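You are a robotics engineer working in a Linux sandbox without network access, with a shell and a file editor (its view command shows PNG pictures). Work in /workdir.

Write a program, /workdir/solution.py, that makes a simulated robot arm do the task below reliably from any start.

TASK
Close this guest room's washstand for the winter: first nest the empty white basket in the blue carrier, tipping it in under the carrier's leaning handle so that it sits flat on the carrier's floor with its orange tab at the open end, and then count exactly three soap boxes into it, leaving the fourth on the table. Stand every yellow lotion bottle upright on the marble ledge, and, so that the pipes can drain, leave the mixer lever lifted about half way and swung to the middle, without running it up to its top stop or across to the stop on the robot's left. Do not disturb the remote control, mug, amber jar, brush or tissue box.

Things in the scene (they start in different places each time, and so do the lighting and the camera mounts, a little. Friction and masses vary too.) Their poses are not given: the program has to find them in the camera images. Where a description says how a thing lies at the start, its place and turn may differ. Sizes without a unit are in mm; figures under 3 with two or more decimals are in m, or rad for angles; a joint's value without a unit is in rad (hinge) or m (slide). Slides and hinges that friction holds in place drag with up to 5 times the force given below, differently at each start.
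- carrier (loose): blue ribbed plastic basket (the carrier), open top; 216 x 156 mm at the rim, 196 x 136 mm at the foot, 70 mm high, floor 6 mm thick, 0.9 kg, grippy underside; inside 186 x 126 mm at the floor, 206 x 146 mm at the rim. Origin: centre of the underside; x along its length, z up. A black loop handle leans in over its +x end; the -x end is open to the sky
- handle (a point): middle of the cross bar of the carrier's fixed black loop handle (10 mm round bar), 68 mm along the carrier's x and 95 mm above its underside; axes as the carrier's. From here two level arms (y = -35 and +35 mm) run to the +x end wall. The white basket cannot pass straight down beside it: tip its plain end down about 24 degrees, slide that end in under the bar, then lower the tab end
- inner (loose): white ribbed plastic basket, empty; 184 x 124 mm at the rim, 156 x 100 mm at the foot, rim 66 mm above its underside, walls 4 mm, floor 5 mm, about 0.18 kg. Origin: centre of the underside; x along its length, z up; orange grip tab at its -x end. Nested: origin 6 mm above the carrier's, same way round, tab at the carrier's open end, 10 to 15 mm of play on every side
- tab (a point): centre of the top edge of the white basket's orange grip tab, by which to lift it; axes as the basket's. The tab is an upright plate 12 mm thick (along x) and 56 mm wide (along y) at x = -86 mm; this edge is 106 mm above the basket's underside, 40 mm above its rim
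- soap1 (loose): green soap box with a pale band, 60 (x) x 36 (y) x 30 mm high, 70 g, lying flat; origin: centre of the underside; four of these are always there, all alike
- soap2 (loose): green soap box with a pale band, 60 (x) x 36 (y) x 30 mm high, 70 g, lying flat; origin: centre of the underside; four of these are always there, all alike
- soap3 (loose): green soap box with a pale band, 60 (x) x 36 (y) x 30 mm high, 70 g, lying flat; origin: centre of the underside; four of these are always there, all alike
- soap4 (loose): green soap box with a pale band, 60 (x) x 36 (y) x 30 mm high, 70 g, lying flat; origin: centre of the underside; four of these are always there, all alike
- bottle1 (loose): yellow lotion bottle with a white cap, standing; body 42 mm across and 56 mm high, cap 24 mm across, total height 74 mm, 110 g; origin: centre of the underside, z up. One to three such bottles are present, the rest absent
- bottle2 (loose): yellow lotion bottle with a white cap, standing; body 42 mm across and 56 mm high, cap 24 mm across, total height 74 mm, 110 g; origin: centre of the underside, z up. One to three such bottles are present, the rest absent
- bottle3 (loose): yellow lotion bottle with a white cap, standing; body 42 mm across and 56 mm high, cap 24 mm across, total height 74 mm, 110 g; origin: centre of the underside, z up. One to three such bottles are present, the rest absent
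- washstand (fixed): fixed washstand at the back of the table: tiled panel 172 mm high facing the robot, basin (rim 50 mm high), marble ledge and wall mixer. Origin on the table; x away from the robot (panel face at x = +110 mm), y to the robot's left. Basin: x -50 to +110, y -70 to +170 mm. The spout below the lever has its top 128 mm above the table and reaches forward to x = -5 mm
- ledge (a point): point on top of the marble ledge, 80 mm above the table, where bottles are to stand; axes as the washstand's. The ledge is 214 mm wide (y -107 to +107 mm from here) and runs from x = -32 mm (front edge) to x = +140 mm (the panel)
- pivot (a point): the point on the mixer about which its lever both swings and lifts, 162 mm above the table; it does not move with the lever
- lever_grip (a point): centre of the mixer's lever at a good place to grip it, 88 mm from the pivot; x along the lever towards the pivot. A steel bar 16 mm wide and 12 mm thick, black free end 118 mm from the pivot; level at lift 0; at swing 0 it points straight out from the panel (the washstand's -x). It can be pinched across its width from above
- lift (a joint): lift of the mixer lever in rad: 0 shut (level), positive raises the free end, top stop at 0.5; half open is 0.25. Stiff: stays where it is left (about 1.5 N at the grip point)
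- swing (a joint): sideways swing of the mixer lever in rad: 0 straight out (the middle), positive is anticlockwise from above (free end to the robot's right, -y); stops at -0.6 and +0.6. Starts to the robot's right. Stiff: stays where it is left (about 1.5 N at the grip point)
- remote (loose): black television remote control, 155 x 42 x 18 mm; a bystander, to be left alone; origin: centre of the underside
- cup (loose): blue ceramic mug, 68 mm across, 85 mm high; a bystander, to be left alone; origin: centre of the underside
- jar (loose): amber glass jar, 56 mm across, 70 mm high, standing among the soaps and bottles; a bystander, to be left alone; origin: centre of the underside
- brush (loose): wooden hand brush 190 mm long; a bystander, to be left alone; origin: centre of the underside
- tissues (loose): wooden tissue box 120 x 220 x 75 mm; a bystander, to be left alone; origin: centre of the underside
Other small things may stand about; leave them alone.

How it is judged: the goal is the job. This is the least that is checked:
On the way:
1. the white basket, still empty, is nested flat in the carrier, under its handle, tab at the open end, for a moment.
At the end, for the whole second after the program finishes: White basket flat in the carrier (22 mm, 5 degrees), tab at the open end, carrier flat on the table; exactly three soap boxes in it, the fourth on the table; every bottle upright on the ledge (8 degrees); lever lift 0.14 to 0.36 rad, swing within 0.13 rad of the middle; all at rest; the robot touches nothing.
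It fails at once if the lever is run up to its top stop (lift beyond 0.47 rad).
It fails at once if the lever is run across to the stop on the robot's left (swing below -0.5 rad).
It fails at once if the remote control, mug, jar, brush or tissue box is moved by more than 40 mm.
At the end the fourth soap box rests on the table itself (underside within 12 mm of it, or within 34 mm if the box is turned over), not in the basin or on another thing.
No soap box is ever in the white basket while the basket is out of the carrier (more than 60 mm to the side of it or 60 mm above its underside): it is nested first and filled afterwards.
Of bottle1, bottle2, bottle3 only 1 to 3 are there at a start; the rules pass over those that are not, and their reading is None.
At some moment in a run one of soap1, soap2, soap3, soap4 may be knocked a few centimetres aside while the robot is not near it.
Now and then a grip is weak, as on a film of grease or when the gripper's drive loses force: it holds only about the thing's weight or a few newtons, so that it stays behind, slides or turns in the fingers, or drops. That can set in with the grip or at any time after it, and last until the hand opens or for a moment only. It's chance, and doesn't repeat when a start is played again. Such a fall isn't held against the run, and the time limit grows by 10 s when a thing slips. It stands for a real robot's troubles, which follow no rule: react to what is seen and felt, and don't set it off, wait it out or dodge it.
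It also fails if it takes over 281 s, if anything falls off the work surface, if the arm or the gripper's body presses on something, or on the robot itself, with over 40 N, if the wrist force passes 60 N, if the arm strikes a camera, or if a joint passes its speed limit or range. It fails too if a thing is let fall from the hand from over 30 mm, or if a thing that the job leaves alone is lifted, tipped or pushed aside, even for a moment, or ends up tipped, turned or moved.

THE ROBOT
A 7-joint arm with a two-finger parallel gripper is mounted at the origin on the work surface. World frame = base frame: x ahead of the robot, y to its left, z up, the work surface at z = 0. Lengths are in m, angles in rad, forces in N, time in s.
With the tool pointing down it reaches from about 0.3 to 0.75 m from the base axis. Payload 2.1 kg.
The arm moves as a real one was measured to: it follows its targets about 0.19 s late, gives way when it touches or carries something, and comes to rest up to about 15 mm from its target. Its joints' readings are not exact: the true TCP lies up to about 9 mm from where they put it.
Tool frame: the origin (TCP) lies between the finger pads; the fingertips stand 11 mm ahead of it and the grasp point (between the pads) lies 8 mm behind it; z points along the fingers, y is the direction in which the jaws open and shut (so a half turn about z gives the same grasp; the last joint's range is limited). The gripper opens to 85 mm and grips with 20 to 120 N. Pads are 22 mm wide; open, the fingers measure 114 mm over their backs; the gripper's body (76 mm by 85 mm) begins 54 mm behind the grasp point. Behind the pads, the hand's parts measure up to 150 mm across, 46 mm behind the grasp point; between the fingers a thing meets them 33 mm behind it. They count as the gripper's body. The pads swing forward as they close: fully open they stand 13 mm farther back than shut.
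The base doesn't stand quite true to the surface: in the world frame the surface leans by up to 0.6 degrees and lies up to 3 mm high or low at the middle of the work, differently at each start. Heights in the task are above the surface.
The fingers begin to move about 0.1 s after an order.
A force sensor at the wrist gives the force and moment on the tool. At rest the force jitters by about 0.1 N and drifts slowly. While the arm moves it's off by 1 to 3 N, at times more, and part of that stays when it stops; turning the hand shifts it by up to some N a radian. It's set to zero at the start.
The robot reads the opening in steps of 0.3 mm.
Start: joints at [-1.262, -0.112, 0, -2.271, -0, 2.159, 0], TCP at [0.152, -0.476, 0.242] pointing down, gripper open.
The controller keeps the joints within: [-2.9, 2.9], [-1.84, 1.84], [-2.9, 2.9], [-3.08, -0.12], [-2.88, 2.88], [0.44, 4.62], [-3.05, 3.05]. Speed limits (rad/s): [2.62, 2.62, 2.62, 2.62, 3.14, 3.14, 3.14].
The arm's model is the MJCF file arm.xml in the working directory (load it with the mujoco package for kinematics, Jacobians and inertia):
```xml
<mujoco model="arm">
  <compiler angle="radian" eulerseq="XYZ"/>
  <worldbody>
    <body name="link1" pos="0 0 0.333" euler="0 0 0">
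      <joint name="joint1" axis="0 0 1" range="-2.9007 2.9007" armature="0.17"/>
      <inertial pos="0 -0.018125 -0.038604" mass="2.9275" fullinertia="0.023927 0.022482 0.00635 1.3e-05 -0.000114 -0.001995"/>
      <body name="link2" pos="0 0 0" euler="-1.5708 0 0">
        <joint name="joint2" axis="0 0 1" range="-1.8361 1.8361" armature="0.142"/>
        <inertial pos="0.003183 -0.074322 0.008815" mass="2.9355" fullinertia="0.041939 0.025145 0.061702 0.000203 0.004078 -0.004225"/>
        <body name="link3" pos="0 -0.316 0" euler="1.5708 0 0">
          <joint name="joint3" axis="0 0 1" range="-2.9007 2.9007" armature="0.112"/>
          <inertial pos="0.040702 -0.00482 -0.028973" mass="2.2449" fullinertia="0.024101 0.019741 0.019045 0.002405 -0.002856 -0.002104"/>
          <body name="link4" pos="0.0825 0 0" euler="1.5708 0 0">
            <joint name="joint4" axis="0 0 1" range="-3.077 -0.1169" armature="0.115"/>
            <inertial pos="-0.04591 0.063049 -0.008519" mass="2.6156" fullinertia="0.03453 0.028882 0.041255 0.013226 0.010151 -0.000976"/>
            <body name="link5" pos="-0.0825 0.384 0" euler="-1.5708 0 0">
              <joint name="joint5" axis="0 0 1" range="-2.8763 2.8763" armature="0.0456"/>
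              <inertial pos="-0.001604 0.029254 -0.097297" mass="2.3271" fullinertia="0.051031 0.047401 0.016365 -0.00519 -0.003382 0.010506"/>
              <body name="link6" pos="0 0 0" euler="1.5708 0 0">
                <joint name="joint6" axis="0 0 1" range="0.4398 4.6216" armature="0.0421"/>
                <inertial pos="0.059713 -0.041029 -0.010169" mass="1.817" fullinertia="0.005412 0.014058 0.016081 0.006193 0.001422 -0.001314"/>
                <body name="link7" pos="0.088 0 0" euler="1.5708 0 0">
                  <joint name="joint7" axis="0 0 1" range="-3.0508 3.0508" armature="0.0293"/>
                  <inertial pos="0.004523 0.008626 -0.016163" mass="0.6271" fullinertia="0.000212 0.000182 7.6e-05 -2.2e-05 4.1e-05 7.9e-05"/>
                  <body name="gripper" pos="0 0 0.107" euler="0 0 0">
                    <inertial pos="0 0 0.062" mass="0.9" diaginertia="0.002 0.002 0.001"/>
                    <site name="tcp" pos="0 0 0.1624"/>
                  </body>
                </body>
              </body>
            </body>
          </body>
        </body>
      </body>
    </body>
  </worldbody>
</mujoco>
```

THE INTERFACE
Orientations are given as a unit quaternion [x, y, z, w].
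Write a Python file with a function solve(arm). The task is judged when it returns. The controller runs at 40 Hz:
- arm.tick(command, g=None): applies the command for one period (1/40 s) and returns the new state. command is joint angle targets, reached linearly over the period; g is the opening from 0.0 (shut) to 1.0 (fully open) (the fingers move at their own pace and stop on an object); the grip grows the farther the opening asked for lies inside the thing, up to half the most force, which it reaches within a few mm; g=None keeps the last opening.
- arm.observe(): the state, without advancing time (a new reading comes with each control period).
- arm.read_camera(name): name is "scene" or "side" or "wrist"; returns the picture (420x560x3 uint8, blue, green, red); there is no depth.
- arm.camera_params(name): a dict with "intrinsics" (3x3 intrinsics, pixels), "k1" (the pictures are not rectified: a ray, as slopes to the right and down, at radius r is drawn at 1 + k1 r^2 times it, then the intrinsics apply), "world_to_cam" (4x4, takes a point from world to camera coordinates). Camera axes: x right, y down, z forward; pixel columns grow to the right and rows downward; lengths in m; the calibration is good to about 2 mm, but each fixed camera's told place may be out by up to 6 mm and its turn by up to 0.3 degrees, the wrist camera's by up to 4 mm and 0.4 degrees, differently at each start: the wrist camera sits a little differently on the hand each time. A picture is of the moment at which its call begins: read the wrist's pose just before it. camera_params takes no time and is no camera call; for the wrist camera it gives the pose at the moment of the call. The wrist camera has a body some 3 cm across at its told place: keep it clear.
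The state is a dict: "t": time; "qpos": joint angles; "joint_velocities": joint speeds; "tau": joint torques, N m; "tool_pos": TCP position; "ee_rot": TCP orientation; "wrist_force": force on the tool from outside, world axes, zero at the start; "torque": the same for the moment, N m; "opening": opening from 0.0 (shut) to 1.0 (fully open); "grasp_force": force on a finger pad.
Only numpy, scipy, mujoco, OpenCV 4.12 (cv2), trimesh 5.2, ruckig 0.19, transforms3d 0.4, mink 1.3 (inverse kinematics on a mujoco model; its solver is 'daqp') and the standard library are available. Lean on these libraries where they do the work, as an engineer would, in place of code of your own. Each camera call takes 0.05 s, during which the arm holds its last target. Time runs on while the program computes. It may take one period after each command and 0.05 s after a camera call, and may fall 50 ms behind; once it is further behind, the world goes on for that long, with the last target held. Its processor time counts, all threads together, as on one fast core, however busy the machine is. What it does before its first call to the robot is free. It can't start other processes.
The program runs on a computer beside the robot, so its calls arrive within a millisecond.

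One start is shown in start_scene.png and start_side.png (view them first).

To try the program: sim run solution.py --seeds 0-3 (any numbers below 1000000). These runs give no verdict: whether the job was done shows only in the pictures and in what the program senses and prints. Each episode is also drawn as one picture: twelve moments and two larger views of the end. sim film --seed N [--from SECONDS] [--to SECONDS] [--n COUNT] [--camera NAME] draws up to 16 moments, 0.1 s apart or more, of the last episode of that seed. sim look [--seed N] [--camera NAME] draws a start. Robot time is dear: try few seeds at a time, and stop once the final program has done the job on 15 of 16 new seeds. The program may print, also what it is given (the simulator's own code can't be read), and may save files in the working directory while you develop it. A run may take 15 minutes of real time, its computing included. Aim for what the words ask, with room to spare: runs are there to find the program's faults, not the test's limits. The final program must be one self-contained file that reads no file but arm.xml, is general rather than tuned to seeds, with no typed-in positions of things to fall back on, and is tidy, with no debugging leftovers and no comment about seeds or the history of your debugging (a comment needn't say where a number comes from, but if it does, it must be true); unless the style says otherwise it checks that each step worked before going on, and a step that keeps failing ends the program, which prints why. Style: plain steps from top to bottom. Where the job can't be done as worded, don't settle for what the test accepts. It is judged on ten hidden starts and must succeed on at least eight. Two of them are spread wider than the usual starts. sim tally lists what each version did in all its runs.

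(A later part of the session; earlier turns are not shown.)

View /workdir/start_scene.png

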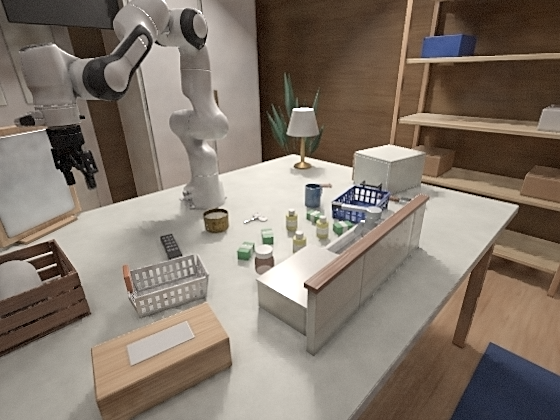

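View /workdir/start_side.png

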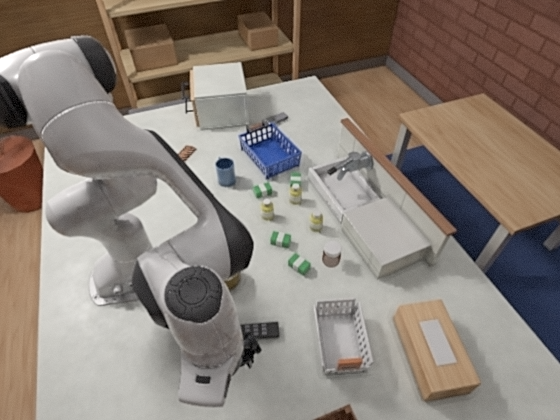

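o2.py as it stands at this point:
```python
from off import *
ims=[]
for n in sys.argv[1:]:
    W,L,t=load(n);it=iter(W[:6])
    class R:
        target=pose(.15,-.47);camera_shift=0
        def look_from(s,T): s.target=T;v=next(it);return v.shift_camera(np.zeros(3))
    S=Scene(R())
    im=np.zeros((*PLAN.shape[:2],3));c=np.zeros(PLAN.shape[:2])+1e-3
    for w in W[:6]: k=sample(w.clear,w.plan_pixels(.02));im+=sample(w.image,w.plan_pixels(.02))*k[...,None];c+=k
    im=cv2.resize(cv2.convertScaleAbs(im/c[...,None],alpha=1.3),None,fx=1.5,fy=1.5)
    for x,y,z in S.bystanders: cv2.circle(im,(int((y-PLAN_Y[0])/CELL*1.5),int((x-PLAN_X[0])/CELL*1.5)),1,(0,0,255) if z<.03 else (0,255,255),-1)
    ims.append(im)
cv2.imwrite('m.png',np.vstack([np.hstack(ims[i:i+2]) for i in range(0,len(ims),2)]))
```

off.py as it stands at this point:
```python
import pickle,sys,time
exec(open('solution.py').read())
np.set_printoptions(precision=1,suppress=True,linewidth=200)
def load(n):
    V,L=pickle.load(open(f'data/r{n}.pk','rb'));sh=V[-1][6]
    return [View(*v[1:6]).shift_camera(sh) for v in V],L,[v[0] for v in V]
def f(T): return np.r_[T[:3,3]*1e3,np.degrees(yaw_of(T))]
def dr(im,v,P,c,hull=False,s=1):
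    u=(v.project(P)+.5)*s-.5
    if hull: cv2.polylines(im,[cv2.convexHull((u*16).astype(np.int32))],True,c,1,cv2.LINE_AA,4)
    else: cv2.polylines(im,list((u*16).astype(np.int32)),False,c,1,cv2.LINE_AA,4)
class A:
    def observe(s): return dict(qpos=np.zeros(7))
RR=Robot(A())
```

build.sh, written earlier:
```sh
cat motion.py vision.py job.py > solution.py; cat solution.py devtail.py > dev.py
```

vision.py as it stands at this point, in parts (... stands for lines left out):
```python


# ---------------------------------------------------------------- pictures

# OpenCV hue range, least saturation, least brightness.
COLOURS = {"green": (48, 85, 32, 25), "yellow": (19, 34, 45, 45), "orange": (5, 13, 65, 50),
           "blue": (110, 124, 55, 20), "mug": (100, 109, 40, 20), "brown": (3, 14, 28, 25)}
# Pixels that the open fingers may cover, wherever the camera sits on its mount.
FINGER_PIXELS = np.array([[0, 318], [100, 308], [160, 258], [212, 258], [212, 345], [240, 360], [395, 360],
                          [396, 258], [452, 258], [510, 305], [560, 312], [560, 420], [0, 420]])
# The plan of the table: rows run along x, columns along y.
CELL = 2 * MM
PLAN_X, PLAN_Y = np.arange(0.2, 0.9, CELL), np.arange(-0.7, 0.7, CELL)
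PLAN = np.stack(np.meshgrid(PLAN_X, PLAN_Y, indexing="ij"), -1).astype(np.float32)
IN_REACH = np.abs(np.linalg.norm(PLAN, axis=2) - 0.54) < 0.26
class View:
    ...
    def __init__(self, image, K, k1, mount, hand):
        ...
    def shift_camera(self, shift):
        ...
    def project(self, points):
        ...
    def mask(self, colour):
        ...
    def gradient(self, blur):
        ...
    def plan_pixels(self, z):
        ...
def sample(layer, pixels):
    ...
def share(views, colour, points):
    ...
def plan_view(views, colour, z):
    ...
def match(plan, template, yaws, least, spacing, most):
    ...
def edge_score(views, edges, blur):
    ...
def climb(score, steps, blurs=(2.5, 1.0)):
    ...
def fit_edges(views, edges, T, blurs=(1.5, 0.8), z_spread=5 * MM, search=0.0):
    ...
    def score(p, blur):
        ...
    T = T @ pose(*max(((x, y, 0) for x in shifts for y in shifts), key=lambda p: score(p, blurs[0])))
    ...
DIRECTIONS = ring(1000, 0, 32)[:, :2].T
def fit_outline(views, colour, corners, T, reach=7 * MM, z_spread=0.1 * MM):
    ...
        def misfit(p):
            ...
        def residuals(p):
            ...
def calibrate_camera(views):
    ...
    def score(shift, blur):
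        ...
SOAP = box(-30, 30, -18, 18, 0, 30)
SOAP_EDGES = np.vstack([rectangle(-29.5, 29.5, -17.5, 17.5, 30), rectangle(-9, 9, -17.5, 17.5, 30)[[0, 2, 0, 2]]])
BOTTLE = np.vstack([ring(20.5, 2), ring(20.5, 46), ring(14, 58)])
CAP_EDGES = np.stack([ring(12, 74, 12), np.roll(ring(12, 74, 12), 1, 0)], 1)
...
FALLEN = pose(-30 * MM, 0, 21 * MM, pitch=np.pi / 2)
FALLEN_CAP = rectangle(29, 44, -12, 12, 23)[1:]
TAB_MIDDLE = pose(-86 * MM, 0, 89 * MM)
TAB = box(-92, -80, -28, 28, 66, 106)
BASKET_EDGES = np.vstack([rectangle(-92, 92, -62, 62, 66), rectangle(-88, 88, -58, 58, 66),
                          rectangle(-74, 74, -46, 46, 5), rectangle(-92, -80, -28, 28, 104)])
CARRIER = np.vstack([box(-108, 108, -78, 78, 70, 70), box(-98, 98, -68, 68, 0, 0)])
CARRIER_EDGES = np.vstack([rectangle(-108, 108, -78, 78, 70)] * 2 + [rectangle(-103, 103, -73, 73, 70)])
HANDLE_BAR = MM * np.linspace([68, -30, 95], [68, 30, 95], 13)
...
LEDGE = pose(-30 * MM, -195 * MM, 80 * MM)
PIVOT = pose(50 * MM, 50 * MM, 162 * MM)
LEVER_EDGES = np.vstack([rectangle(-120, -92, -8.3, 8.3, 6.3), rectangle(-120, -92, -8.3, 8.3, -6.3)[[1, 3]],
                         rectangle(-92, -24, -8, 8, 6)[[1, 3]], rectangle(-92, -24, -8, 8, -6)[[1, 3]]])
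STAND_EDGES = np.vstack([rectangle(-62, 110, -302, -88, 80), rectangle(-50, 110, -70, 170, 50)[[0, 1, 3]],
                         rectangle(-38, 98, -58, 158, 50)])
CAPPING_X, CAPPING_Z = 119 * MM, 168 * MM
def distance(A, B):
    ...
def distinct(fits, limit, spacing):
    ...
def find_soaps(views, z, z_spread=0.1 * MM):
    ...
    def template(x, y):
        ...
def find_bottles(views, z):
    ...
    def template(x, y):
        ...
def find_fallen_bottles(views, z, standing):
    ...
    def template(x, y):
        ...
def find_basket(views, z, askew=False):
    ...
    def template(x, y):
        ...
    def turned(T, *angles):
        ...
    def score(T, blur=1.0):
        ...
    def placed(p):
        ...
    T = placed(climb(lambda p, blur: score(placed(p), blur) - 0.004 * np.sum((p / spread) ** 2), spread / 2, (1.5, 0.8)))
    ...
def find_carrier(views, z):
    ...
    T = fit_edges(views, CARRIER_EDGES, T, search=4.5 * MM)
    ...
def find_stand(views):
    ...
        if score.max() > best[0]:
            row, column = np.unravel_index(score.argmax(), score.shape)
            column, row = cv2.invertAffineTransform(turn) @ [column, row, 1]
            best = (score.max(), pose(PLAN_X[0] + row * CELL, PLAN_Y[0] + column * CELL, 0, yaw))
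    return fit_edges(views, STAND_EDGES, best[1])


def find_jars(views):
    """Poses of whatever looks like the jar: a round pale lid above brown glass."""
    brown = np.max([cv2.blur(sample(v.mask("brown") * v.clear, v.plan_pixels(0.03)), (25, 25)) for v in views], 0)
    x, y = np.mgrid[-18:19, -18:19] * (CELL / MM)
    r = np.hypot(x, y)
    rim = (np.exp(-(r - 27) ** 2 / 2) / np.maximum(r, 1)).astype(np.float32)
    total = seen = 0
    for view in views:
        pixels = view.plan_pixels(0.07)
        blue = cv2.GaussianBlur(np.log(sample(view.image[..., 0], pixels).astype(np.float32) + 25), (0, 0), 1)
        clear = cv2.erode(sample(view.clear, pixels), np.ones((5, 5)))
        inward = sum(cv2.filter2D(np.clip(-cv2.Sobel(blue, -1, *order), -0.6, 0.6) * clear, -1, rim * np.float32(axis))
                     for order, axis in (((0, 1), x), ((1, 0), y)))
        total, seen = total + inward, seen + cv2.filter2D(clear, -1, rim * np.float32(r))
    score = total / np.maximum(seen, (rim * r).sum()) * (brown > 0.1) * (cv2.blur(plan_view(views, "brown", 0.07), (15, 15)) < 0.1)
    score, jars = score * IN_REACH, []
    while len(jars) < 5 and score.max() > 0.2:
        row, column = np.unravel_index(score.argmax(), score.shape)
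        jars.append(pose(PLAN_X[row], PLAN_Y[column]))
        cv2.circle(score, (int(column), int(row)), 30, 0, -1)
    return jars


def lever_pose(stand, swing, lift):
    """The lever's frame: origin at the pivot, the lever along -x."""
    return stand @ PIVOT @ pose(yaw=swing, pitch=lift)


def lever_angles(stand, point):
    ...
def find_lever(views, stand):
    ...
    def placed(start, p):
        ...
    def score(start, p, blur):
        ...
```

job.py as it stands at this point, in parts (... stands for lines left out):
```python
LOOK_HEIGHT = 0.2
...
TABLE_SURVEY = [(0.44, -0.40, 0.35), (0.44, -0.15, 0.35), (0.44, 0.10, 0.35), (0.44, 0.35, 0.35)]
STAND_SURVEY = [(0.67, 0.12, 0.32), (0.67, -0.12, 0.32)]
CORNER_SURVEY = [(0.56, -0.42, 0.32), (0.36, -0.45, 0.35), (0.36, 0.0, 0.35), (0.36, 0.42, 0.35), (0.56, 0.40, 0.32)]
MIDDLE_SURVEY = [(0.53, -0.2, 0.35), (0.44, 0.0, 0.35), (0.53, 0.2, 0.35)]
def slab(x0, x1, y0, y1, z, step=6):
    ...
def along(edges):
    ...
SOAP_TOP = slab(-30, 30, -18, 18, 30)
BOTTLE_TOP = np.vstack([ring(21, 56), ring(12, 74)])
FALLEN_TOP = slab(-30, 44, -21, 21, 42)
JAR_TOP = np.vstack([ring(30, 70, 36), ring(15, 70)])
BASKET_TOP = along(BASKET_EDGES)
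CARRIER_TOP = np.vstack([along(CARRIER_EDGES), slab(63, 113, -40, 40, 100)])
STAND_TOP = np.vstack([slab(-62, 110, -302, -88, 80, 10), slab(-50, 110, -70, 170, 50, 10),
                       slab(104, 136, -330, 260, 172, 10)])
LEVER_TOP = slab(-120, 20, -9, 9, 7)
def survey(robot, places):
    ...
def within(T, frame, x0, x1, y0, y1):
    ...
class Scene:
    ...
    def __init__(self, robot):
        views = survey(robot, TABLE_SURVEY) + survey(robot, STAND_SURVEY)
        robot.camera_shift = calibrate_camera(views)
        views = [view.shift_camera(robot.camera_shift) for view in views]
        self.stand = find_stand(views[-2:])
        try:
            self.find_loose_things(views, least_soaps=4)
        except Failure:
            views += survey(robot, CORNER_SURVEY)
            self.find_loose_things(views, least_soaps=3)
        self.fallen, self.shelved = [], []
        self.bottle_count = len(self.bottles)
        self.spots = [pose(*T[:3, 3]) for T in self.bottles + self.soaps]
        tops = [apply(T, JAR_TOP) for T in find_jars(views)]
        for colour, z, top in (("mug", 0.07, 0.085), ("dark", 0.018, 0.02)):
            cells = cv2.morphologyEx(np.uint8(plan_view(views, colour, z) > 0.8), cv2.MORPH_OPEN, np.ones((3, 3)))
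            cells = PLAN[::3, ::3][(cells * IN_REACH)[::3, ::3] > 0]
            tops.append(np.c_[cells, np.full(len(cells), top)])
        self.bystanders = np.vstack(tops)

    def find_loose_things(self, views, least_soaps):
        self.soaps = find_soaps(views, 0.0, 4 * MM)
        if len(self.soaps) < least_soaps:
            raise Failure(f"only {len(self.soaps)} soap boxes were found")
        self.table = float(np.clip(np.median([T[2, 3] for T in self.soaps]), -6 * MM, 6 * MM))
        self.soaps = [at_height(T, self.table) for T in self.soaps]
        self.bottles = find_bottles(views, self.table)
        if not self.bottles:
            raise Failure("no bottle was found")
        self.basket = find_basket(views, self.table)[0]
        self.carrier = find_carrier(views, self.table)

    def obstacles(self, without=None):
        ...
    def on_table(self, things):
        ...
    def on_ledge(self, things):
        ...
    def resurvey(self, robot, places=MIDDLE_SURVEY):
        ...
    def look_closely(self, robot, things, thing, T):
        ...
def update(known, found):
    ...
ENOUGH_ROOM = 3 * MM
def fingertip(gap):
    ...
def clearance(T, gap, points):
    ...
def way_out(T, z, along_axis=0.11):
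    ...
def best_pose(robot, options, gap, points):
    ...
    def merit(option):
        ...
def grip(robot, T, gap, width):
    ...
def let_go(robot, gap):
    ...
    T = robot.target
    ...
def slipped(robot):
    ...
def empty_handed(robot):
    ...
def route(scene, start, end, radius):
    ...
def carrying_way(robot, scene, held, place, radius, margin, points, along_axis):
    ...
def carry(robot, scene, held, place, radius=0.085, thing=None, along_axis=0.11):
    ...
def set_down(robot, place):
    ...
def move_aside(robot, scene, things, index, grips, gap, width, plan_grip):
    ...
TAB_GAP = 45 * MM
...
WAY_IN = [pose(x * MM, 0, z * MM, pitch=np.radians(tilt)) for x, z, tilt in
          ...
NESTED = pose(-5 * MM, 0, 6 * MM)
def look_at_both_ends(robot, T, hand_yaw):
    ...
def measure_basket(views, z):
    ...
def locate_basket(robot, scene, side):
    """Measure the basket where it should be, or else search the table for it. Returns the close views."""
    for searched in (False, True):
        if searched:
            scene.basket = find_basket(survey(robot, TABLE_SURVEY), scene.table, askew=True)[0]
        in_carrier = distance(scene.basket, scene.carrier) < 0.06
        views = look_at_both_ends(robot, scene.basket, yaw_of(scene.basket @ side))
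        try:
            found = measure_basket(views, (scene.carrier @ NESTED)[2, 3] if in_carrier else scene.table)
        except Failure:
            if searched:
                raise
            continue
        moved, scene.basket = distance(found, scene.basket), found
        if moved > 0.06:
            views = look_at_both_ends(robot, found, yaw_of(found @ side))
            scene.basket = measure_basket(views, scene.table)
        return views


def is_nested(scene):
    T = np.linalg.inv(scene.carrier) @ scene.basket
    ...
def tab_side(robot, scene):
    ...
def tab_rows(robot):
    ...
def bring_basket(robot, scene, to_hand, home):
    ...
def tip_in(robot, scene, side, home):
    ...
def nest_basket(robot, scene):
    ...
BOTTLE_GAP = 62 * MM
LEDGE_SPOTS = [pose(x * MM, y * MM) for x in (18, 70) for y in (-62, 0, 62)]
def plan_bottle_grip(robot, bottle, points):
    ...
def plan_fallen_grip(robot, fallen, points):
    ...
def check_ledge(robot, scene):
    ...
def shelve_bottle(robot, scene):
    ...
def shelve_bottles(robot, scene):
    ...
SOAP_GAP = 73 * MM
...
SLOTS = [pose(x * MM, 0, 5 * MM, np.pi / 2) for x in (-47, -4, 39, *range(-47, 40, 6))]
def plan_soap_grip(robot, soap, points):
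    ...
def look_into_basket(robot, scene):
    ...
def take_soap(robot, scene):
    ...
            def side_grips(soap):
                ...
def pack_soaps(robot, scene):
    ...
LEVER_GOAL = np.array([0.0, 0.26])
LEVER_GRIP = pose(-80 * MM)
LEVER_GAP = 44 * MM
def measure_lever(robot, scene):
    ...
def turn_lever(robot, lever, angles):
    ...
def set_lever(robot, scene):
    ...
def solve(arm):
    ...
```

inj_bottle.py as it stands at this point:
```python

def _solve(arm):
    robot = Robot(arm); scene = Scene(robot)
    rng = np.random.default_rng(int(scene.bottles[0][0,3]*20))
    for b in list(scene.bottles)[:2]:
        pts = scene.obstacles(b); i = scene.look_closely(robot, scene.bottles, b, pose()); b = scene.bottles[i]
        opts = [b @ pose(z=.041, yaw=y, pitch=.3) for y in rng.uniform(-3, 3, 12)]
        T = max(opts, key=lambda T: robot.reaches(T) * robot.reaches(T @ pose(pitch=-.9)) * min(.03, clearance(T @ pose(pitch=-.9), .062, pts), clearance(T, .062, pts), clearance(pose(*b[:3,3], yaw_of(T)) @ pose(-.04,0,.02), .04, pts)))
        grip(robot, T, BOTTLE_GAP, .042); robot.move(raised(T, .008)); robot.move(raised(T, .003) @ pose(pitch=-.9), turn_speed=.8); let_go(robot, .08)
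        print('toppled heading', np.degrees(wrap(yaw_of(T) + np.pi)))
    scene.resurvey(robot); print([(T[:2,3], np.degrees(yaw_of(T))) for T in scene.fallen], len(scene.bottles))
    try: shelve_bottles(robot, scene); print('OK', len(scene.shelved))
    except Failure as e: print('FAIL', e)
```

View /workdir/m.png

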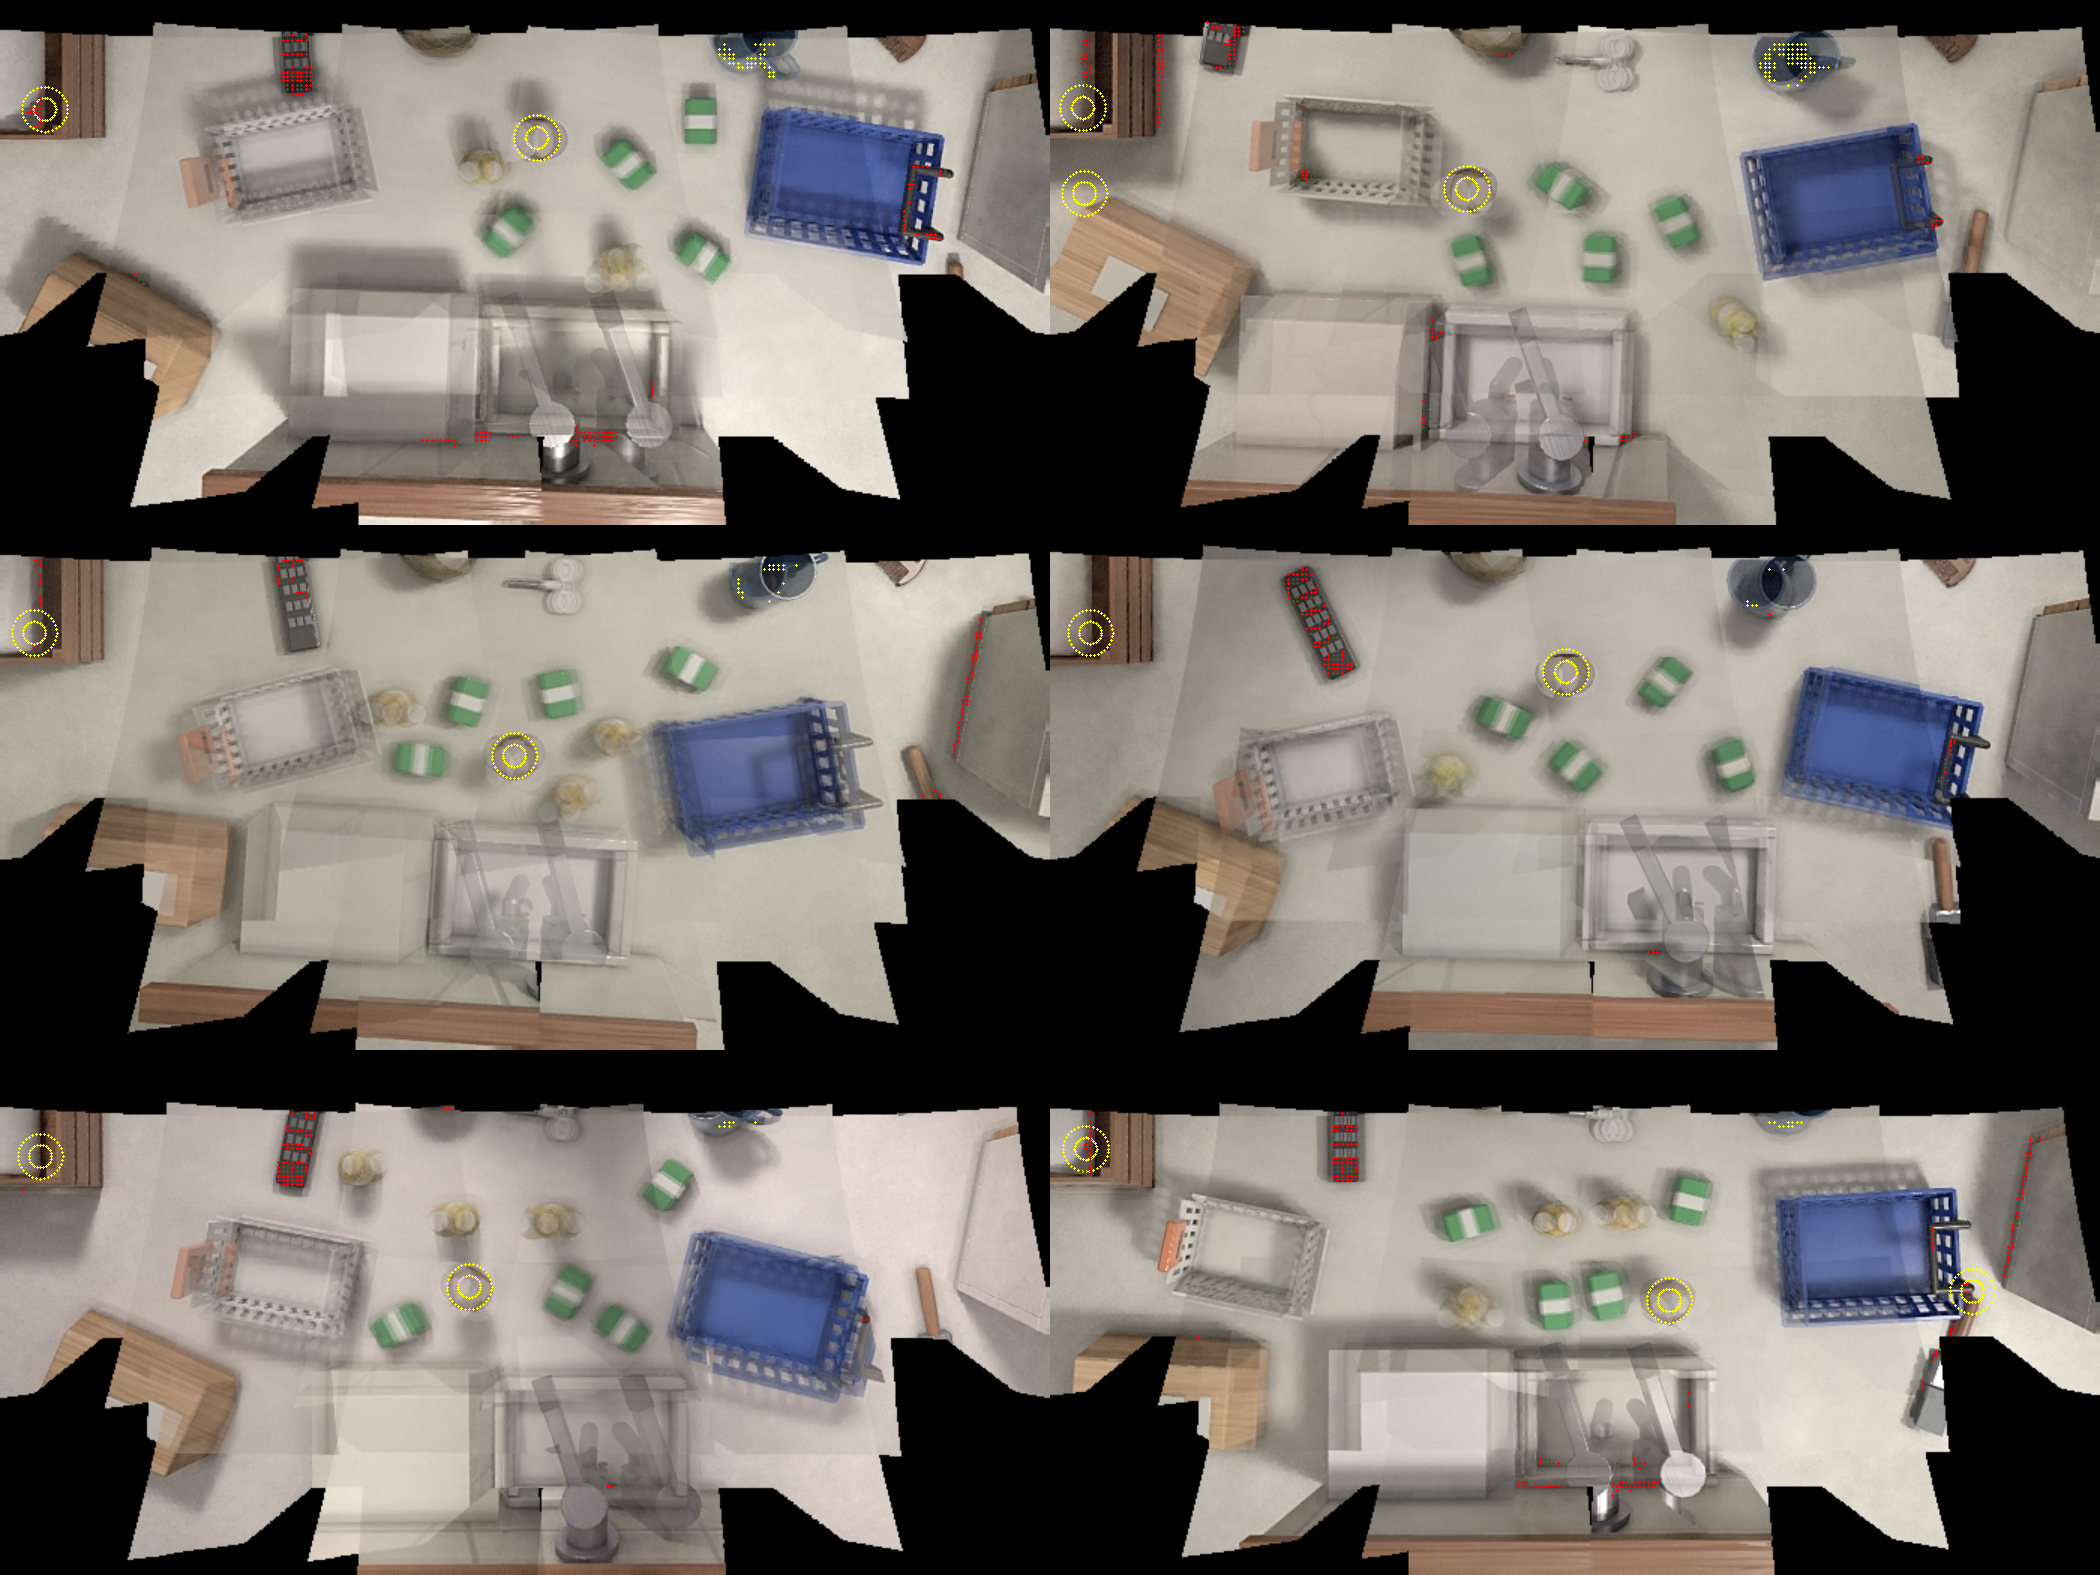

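```bash
cd /workdir; python - <<'E'
s=open('vision.py').read()
s=s.replace('"mug": (100, 109, 40, 20)','"bluish": (98, 124, 22, 15)')
open('vision.py','w').write(s)
s=open('job.py').read()
a=s.index('        for colour, z, top in (("mug"');b=s.index("    def find_loose_things")
s=s[:a]+'''        # The mug is whatever is blue outside the carrier; the remote control is dark and low.
        for colour, z, top in (("bluish", 0.075, 0.085), ("dark", 0.018, 0.02)):
            cells = cv2.morphologyEx(np.uint8(plan_view(views, colour, z) > 0.6), cv2.MORPH_OPEN, np.ones((3, 3)))
            cells = PLAN[::3, ::3][cells[::3, ::3] > 0]
            points = np.c_[cells, np.full(len(cells), top)]
            x, y, _ = np.abs(apply(np.linalg.inv(self.carrier), points)).T
            tops.append(points[(x > 0.135) | (y > 0.1)])
        self.bystanders = np.vstack(tops)

'''+s[b:]
s=s.replace("find_basket(survey(robot, TABLE_SURVEY), scene.table, askew=True)","find_basket(survey(robot, TABLE_SURVEY + CORNER_SURVEY[::-2]), scene.table, askew=True)")
open('job.py','w').write(s)
E
sh build.sh; python o2.py 24431 24432 24433 24434 13192 13189; cat > o3.py <<'E'
from off import *
import off,glob
src=open('vision.py').read();a=src.index('def find_jars');b=src.index('def lever_pose')
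exec(src[a:b].replace("jars.append(pose(PLAN_X[row], PLAN_Y[column]))","jars.append((round(PLAN_X[row],2).item(), round(PLAN_Y[column],2).item(),round(float(score.max()),2)))").replace('> 0.2:','> 0.1:'))
for n in [11405,13188,13190,13189,13192,17906,17995,24431,24432,24433,24434]:
    W,L,t=load(n);print(n,find_jars(W[:6]))
for n in [2101,2099]:
    W,L,t=load(n);T=measure_basket(W[-2:],.006);print(f(T),np.degrees(RR.coordinates(T)[3:]),find_basket(W[-2:],.006,True)[1])
W,L,t=load(2100)
for n in [24431,24432,24433,24434,11405]:
  W,L,t=load(n)
  for i in range(15,len(W)):
    if W[i].mask('orange').sum()>1500 and W[i].hand[1,3]<0:
      try: T,s=find_basket([W[i]],0,True);print(n,i,f(T),round(float(s),2))
      except Failure: pass
E
python o3.py
cat > inj_basket.py <<'E'

def _solve(arm):
    robot = Robot(arm); scene = Scene(robot)
    mode = MODES[min(MODES, key=lambda y: abs(y - scene.basket[1,3]))]
    global tip_in
    real = tip_in; first = [1]
    def tip(robot, scene, side, home):
        if not first: print('basket', scene.basket[:3,3], np.degrees(robot.coordinates(scene.basket)[3:])); return real(robot, scene, side, home)
        first.pop(); held = np.linalg.inv(side)
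        grip(robot, scene.basket @ side, TAB_GAP, .012)
        print('mode', mode)
        carry(robot, scene, held, scene.carrier @ pose(-.057,0,.105) @ side, .15, scene.basket)
        if mode in (0, 2):
            robot.move(*[scene.carrier @ T @ side for T in WAY_IN[:2 + mode // 2]], speed=.06); robot.feel_down(raised(robot.target, -.03), 3)
        else:
            robot.move(scene.carrier @ pose(0,0,.13) @ side, scene.carrier @ pose(.0,0,.07,pitch=-.45) @ side, speed=.05, turn_speed=.4); robot.feel_down(raised(robot.target, -.05), 3)
        let_go(robot, TAB_GAP); scene.basket = scene.carrier @ NESTED
    tip_in = tip
    try: nest_basket(robot, scene); print('OK')
    except Failure as e: print('FAIL', e)
MODES = {-.35: 0, -.411: 1, -.431: 2}
E
sed -i 's/for b in list(scene.bottles)\[:2\]:/for k in range(2):\n        b = scene.bottles[k]/' inj_bottle.py
cat dev.py inj_bottle.py > t1.py; cat dev.py inj_basket.py > t2.py; sim run t1.py --seeds 2,5,7; sim run t2.py --seeds 1,2,5
```

View /workdir/m.png

```text
11405 [(0.53, -0.13, 0.38), (0.34, -0.66, 0.32), (0.48, -0.34, 0.17), (0.54, 0.55, 0.12), (0.61, -0.51, 0.1)]
13188 [(0.34, -0.64, 0.29), (0.66, 0.22, 0.23), (0.33, -0.46, 0.17), (0.62, -0.43, 0.15), (0.54, 0.55, 0.13)]
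13190 [(0.52, 0.53, 0.34), (0.34, -0.65, 0.33), (0.42, -0.07, 0.28), (0.48, -0.53, 0.18), (0.45, -0.47, 0.16)]
13189 [(0.53, 0.13, 0.35), (0.33, -0.65, 0.29), (0.52, 0.53, 0.22), (0.4, -0.62, 0.19), (0.72, -0.28, 0.18)]
13192 [(0.52, -0.07, 0.36), (0.34, -0.65, 0.29), (0.53, 0.55, 0.16), (0.49, -0.37, 0.16), (0.65, -0.42, 0.15)]
17906 [(0.34, -0.64, 0.32), (0.41, 0.05, 0.28), (0.41, -0.55, 0.21), (0.54, 0.5, 0.15), (0.47, -0.5, 0.11)]
17995 [(0.53, -0.04, 0.37), (0.34, -0.65, 0.27), (0.63, -0.5, 0.21), (0.57, -0.35, 0.18), (0.52, -0.41, 0.17)]
24431 [(0.38, 0.02, 0.32), (0.35, -0.64, 0.27), (0.54, 0.57, 0.17), (0.4, -0.67, 0.16), (0.28, -0.64, 0.15)]
24432 [(0.45, -0.14, 0.34), (0.34, -0.66, 0.28), (0.46, -0.65, 0.2), (0.38, -0.34, 0.18), (0.52, 0.55, 0.15)]
24433 [(0.51, -0.01, 0.4), (0.34, -0.65, 0.31), (0.28, -0.64, 0.16), (0.54, -0.38, 0.15), (0.53, -0.44, 0.15)]
24434 [(0.4, -0.01, 0.33), (0.34, -0.65, 0.29), (0.28, -0.64, 0.17), (0.4, -0.64, 0.16), (0.53, -0.47, 0.15)]
seed 2: stopped at 21.88 s: the program stopped with an error, or used up its computing time (21.88 s, 1.71 s of it while the program computed)
  peaks (forces smoothed over 0.04 s; joint_speed as a share of its limit): {'wrist_N': 6.31, 'joint_speed': 0.49}
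  printed:
    Traceback (most recent call last):
      File "/workdir/t1.py", line 1417, in solve
        try: _solve(arm)
             ~~~~~~^^^^^
      File "/workdir/t1.py", line 1431, in _solve
        grip(robot, T, BOTTLE_GAP, .042); robot.move(raised(T, .008)); robot.move(raised(T, .003) @ pose(pitch=-.9), turn_speed=.8); let_go(robot, .08)
                                                                       ~~~~~~~~~~^^^^^^^^^^^^^^^^^^^^^^^^^^^^^^^^^^^^^^^^^^^^^^^^^^
      File "/workdir/t1.py", line 228, in move
        raise Failure(f"the way to {poses[-1][:3, 3].round(3)} is out of the arm's reach")
    program.Failure: the way to [ 0.515 -0.215  0.042] is out of the arm's reach
    data/r5033.pk
    [ 21.2] grip True w=40.4 F=61 room=nan lean=0.30
seed 5: ran (125.81 s, 3.86 s of it while the program computed)
  peaks (forces smoothed over 0.04 s; joint_speed as a share of its limit): {'wrist_N': 7.37, 'joint_speed': 0.63}
  printed:
    data/r5036.pk
    [ 22.2] grip True w=41.5 F=8 room=nan lean=0.30
    toppled heading 79.77094767257253
    [ 35.5] grip True w=40.1 F=61 room=nan lean=0.30
    toppled heading -64.56587841692892
    [(array([ 0.46 , -0.064]), np.float64(-66.10075018159064)), (array([0.516, 0.066]), np.float64(80.59272345010694))] 0
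    A bottle did not reach the ledge; looking again.
    [ 68.4] grip True w=40.1 F=61 room=10.0 lean=0.79
    [ 78.5] set down at -5.0
    [ 91.4] grip True w=40.1 F=61 room=4.1 lean=0.79
    [111.7] set down at 5.2
    [ 49.2-124.5] shelve_bottles -> 
    OK 2
    weak at [22]
seed 7: stopped at 23.36 s: the program stopped with an error, or used up its computing time (23.36 s, 2.66 s of it while the program computed)
  peaks (forces smoothed over 0.04 s; joint_speed as a share of its limit): {'wrist_N': 5.2, 'joint_speed': 0.41}
  printed:
    Traceback (most recent call last):
      File "/workdir/t1.py", line 1417, in solve
        try: _solve(arm)
             ~~~~~~^^^^^
      File "/workdir/t1.py", line 1431, in _solve
        grip(robot, T, BOTTLE_GAP, .042); robot.move(raised(T, .008)); robot.move(raised(T, .003) @ pose(pitch=-.9), turn_speed=.8); let_go(robot, .08)
                                                                       ~~~~~~~~~~^^^^^^^^^^^^^^^^^^^^^^^^^^^^^^^^^^^^^^^^^^^^^^^^^^
      File "/workdir/t1.py", line 228, in move
        raise Failure(f"the way to {poses[-1][:3, 3].round(3)} is out of the arm's reach")
    program.Failure: the way to [0.552 0.121 0.046] is out of the arm's reach
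    data/r5037.pk
    [ 22.6] grip True w=40.4 F=61 room=nan lean=0.30
seed 2 drawn, picture: /workdir/pics/film_31_2.png
seed 5 drawn, picture: /workdir/pics/film_31_5.png
seed 7 drawn, picture: /workdir/pics/film_31_7.png
3 run
seed 1: ran (102.7 s, 7.02 s of it while the program computed)
  peaks (forces smoothed over 0.04 s; joint_speed as a share of its limit): {'wrist_N': 16.62, 'joint_speed': 0.55}
  printed:
    data/r7581.pk
    [ 27.1] grip True w=11.2 F=60 room=nan lean=0.00
    mode 0
    nested? [-929.058  469.313   58.091] [77.8 18.9]
    The basket is not nested yet; trying again.
    basket [ 0.267 -0.641  0.056] [-176.426   -9.464   16.446]
    [ 74.2] grip False w=44.9 F=0 room=nan lean=0.33
    [ 67.5- 74.2] tip_in -> 
    nested? [-929.788  526.869    2.46 ] [163.9   0. ]
    The basket is not nested yet; trying again.
    basket [ 0.212 -0.658  0.001] [-90.359   0.      0.   ]
    [ 87.0] grip False w=44.9 F=0 room=nan lean=0.00
    [ 78.5- 87.0] tip_in -> 
    nested? [-930.852  535.613    9.584] [165.   0.]
    The basket is not nested yet; trying again.
    basket [ 0.204 -0.661  0.008] [-89.299   0.      0.   ]
    [ 97.3] grip False w=44.9 F=0 room=nan lean=0.00
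    [ 90.8- 97.3] tip_in -> 
    nested? [-935.634  514.377   34.685] [162.   16.1]
    The basket is not nested yet; trying again.
    FAIL the basket could not be nested in the carrier
seed 2: ran (69.53 s, 2.33 s of it while the program computed)
  peaks (forces smoothed over 0.04 s; joint_speed as a share of its limit): {'wrist_N': 10.82, 'joint_speed': 0.53}
  printed:
    data/r7580.pk
    [ 28.5] grip True w=11.2 F=59 room=nan lean=0.00
    mode 1
    nested? [ 0.252  6.16  46.372] [ 0.2 24.2]
    The basket is not nested yet; trying again.
    basket [0.533 0.335 0.047] [ 76.06  -23.663   4.996]
    [ 50.7] grip True w=12.2 F=58 room=nan lean=0.42
    [ 50.7- 51.7] tab_rows -> [ 68. 223.]
    [ 54.1- 55.0] tab_rows -> [ 64. 223.]
    [ 46.1- 64.9] tip_in -> 
    nested? [ -2.873 -10.387   4.426] [1. 0.]
    [ 14.7- 68.2] nest_basket -> 
    OK
seed 5: ran (46.61 s, 1.93 s of it while the program computed)
  peaks (forces smoothed over 0.04 s; joint_speed as a share of its limit): {'wrist_N': 2.99, 'joint_speed': 0.34}
  printed:
    data/r7579.pk
    [ 29.5] grip True w=11.2 F=59 room=nan lean=0.00
    mode 2
    nested? [-12.361  -0.747   8.267] [0.1 0. ]
    [ 14.7- 45.3] nest_basket -> 
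    OK
seed 1 drawn, picture: /workdir/pics/film_34_1.png
seed 2 drawn, picture: /workdir/pics/film_34_2.png
seed 5 drawn, picture: /workdir/pics/film_34_5.png
3 run
Traceback (most recent call last):
  File "/workdir/o3.py", line 8, in <module>
    W,L,t=load(n);T=measure_basket(W[-2:],.006);print(f(T),np.degrees(RR.coordinates(T)[3:]),find_basket(W[-2:],.006,True)[1])
                    ~~~~~~~~~~~~~~^^^^^^^^^^^^^
  File "<string>", line 1047, in measure_basket
  File "<string>", line 597, in find_basket
off.Failure: the white basket's tab was not found
```

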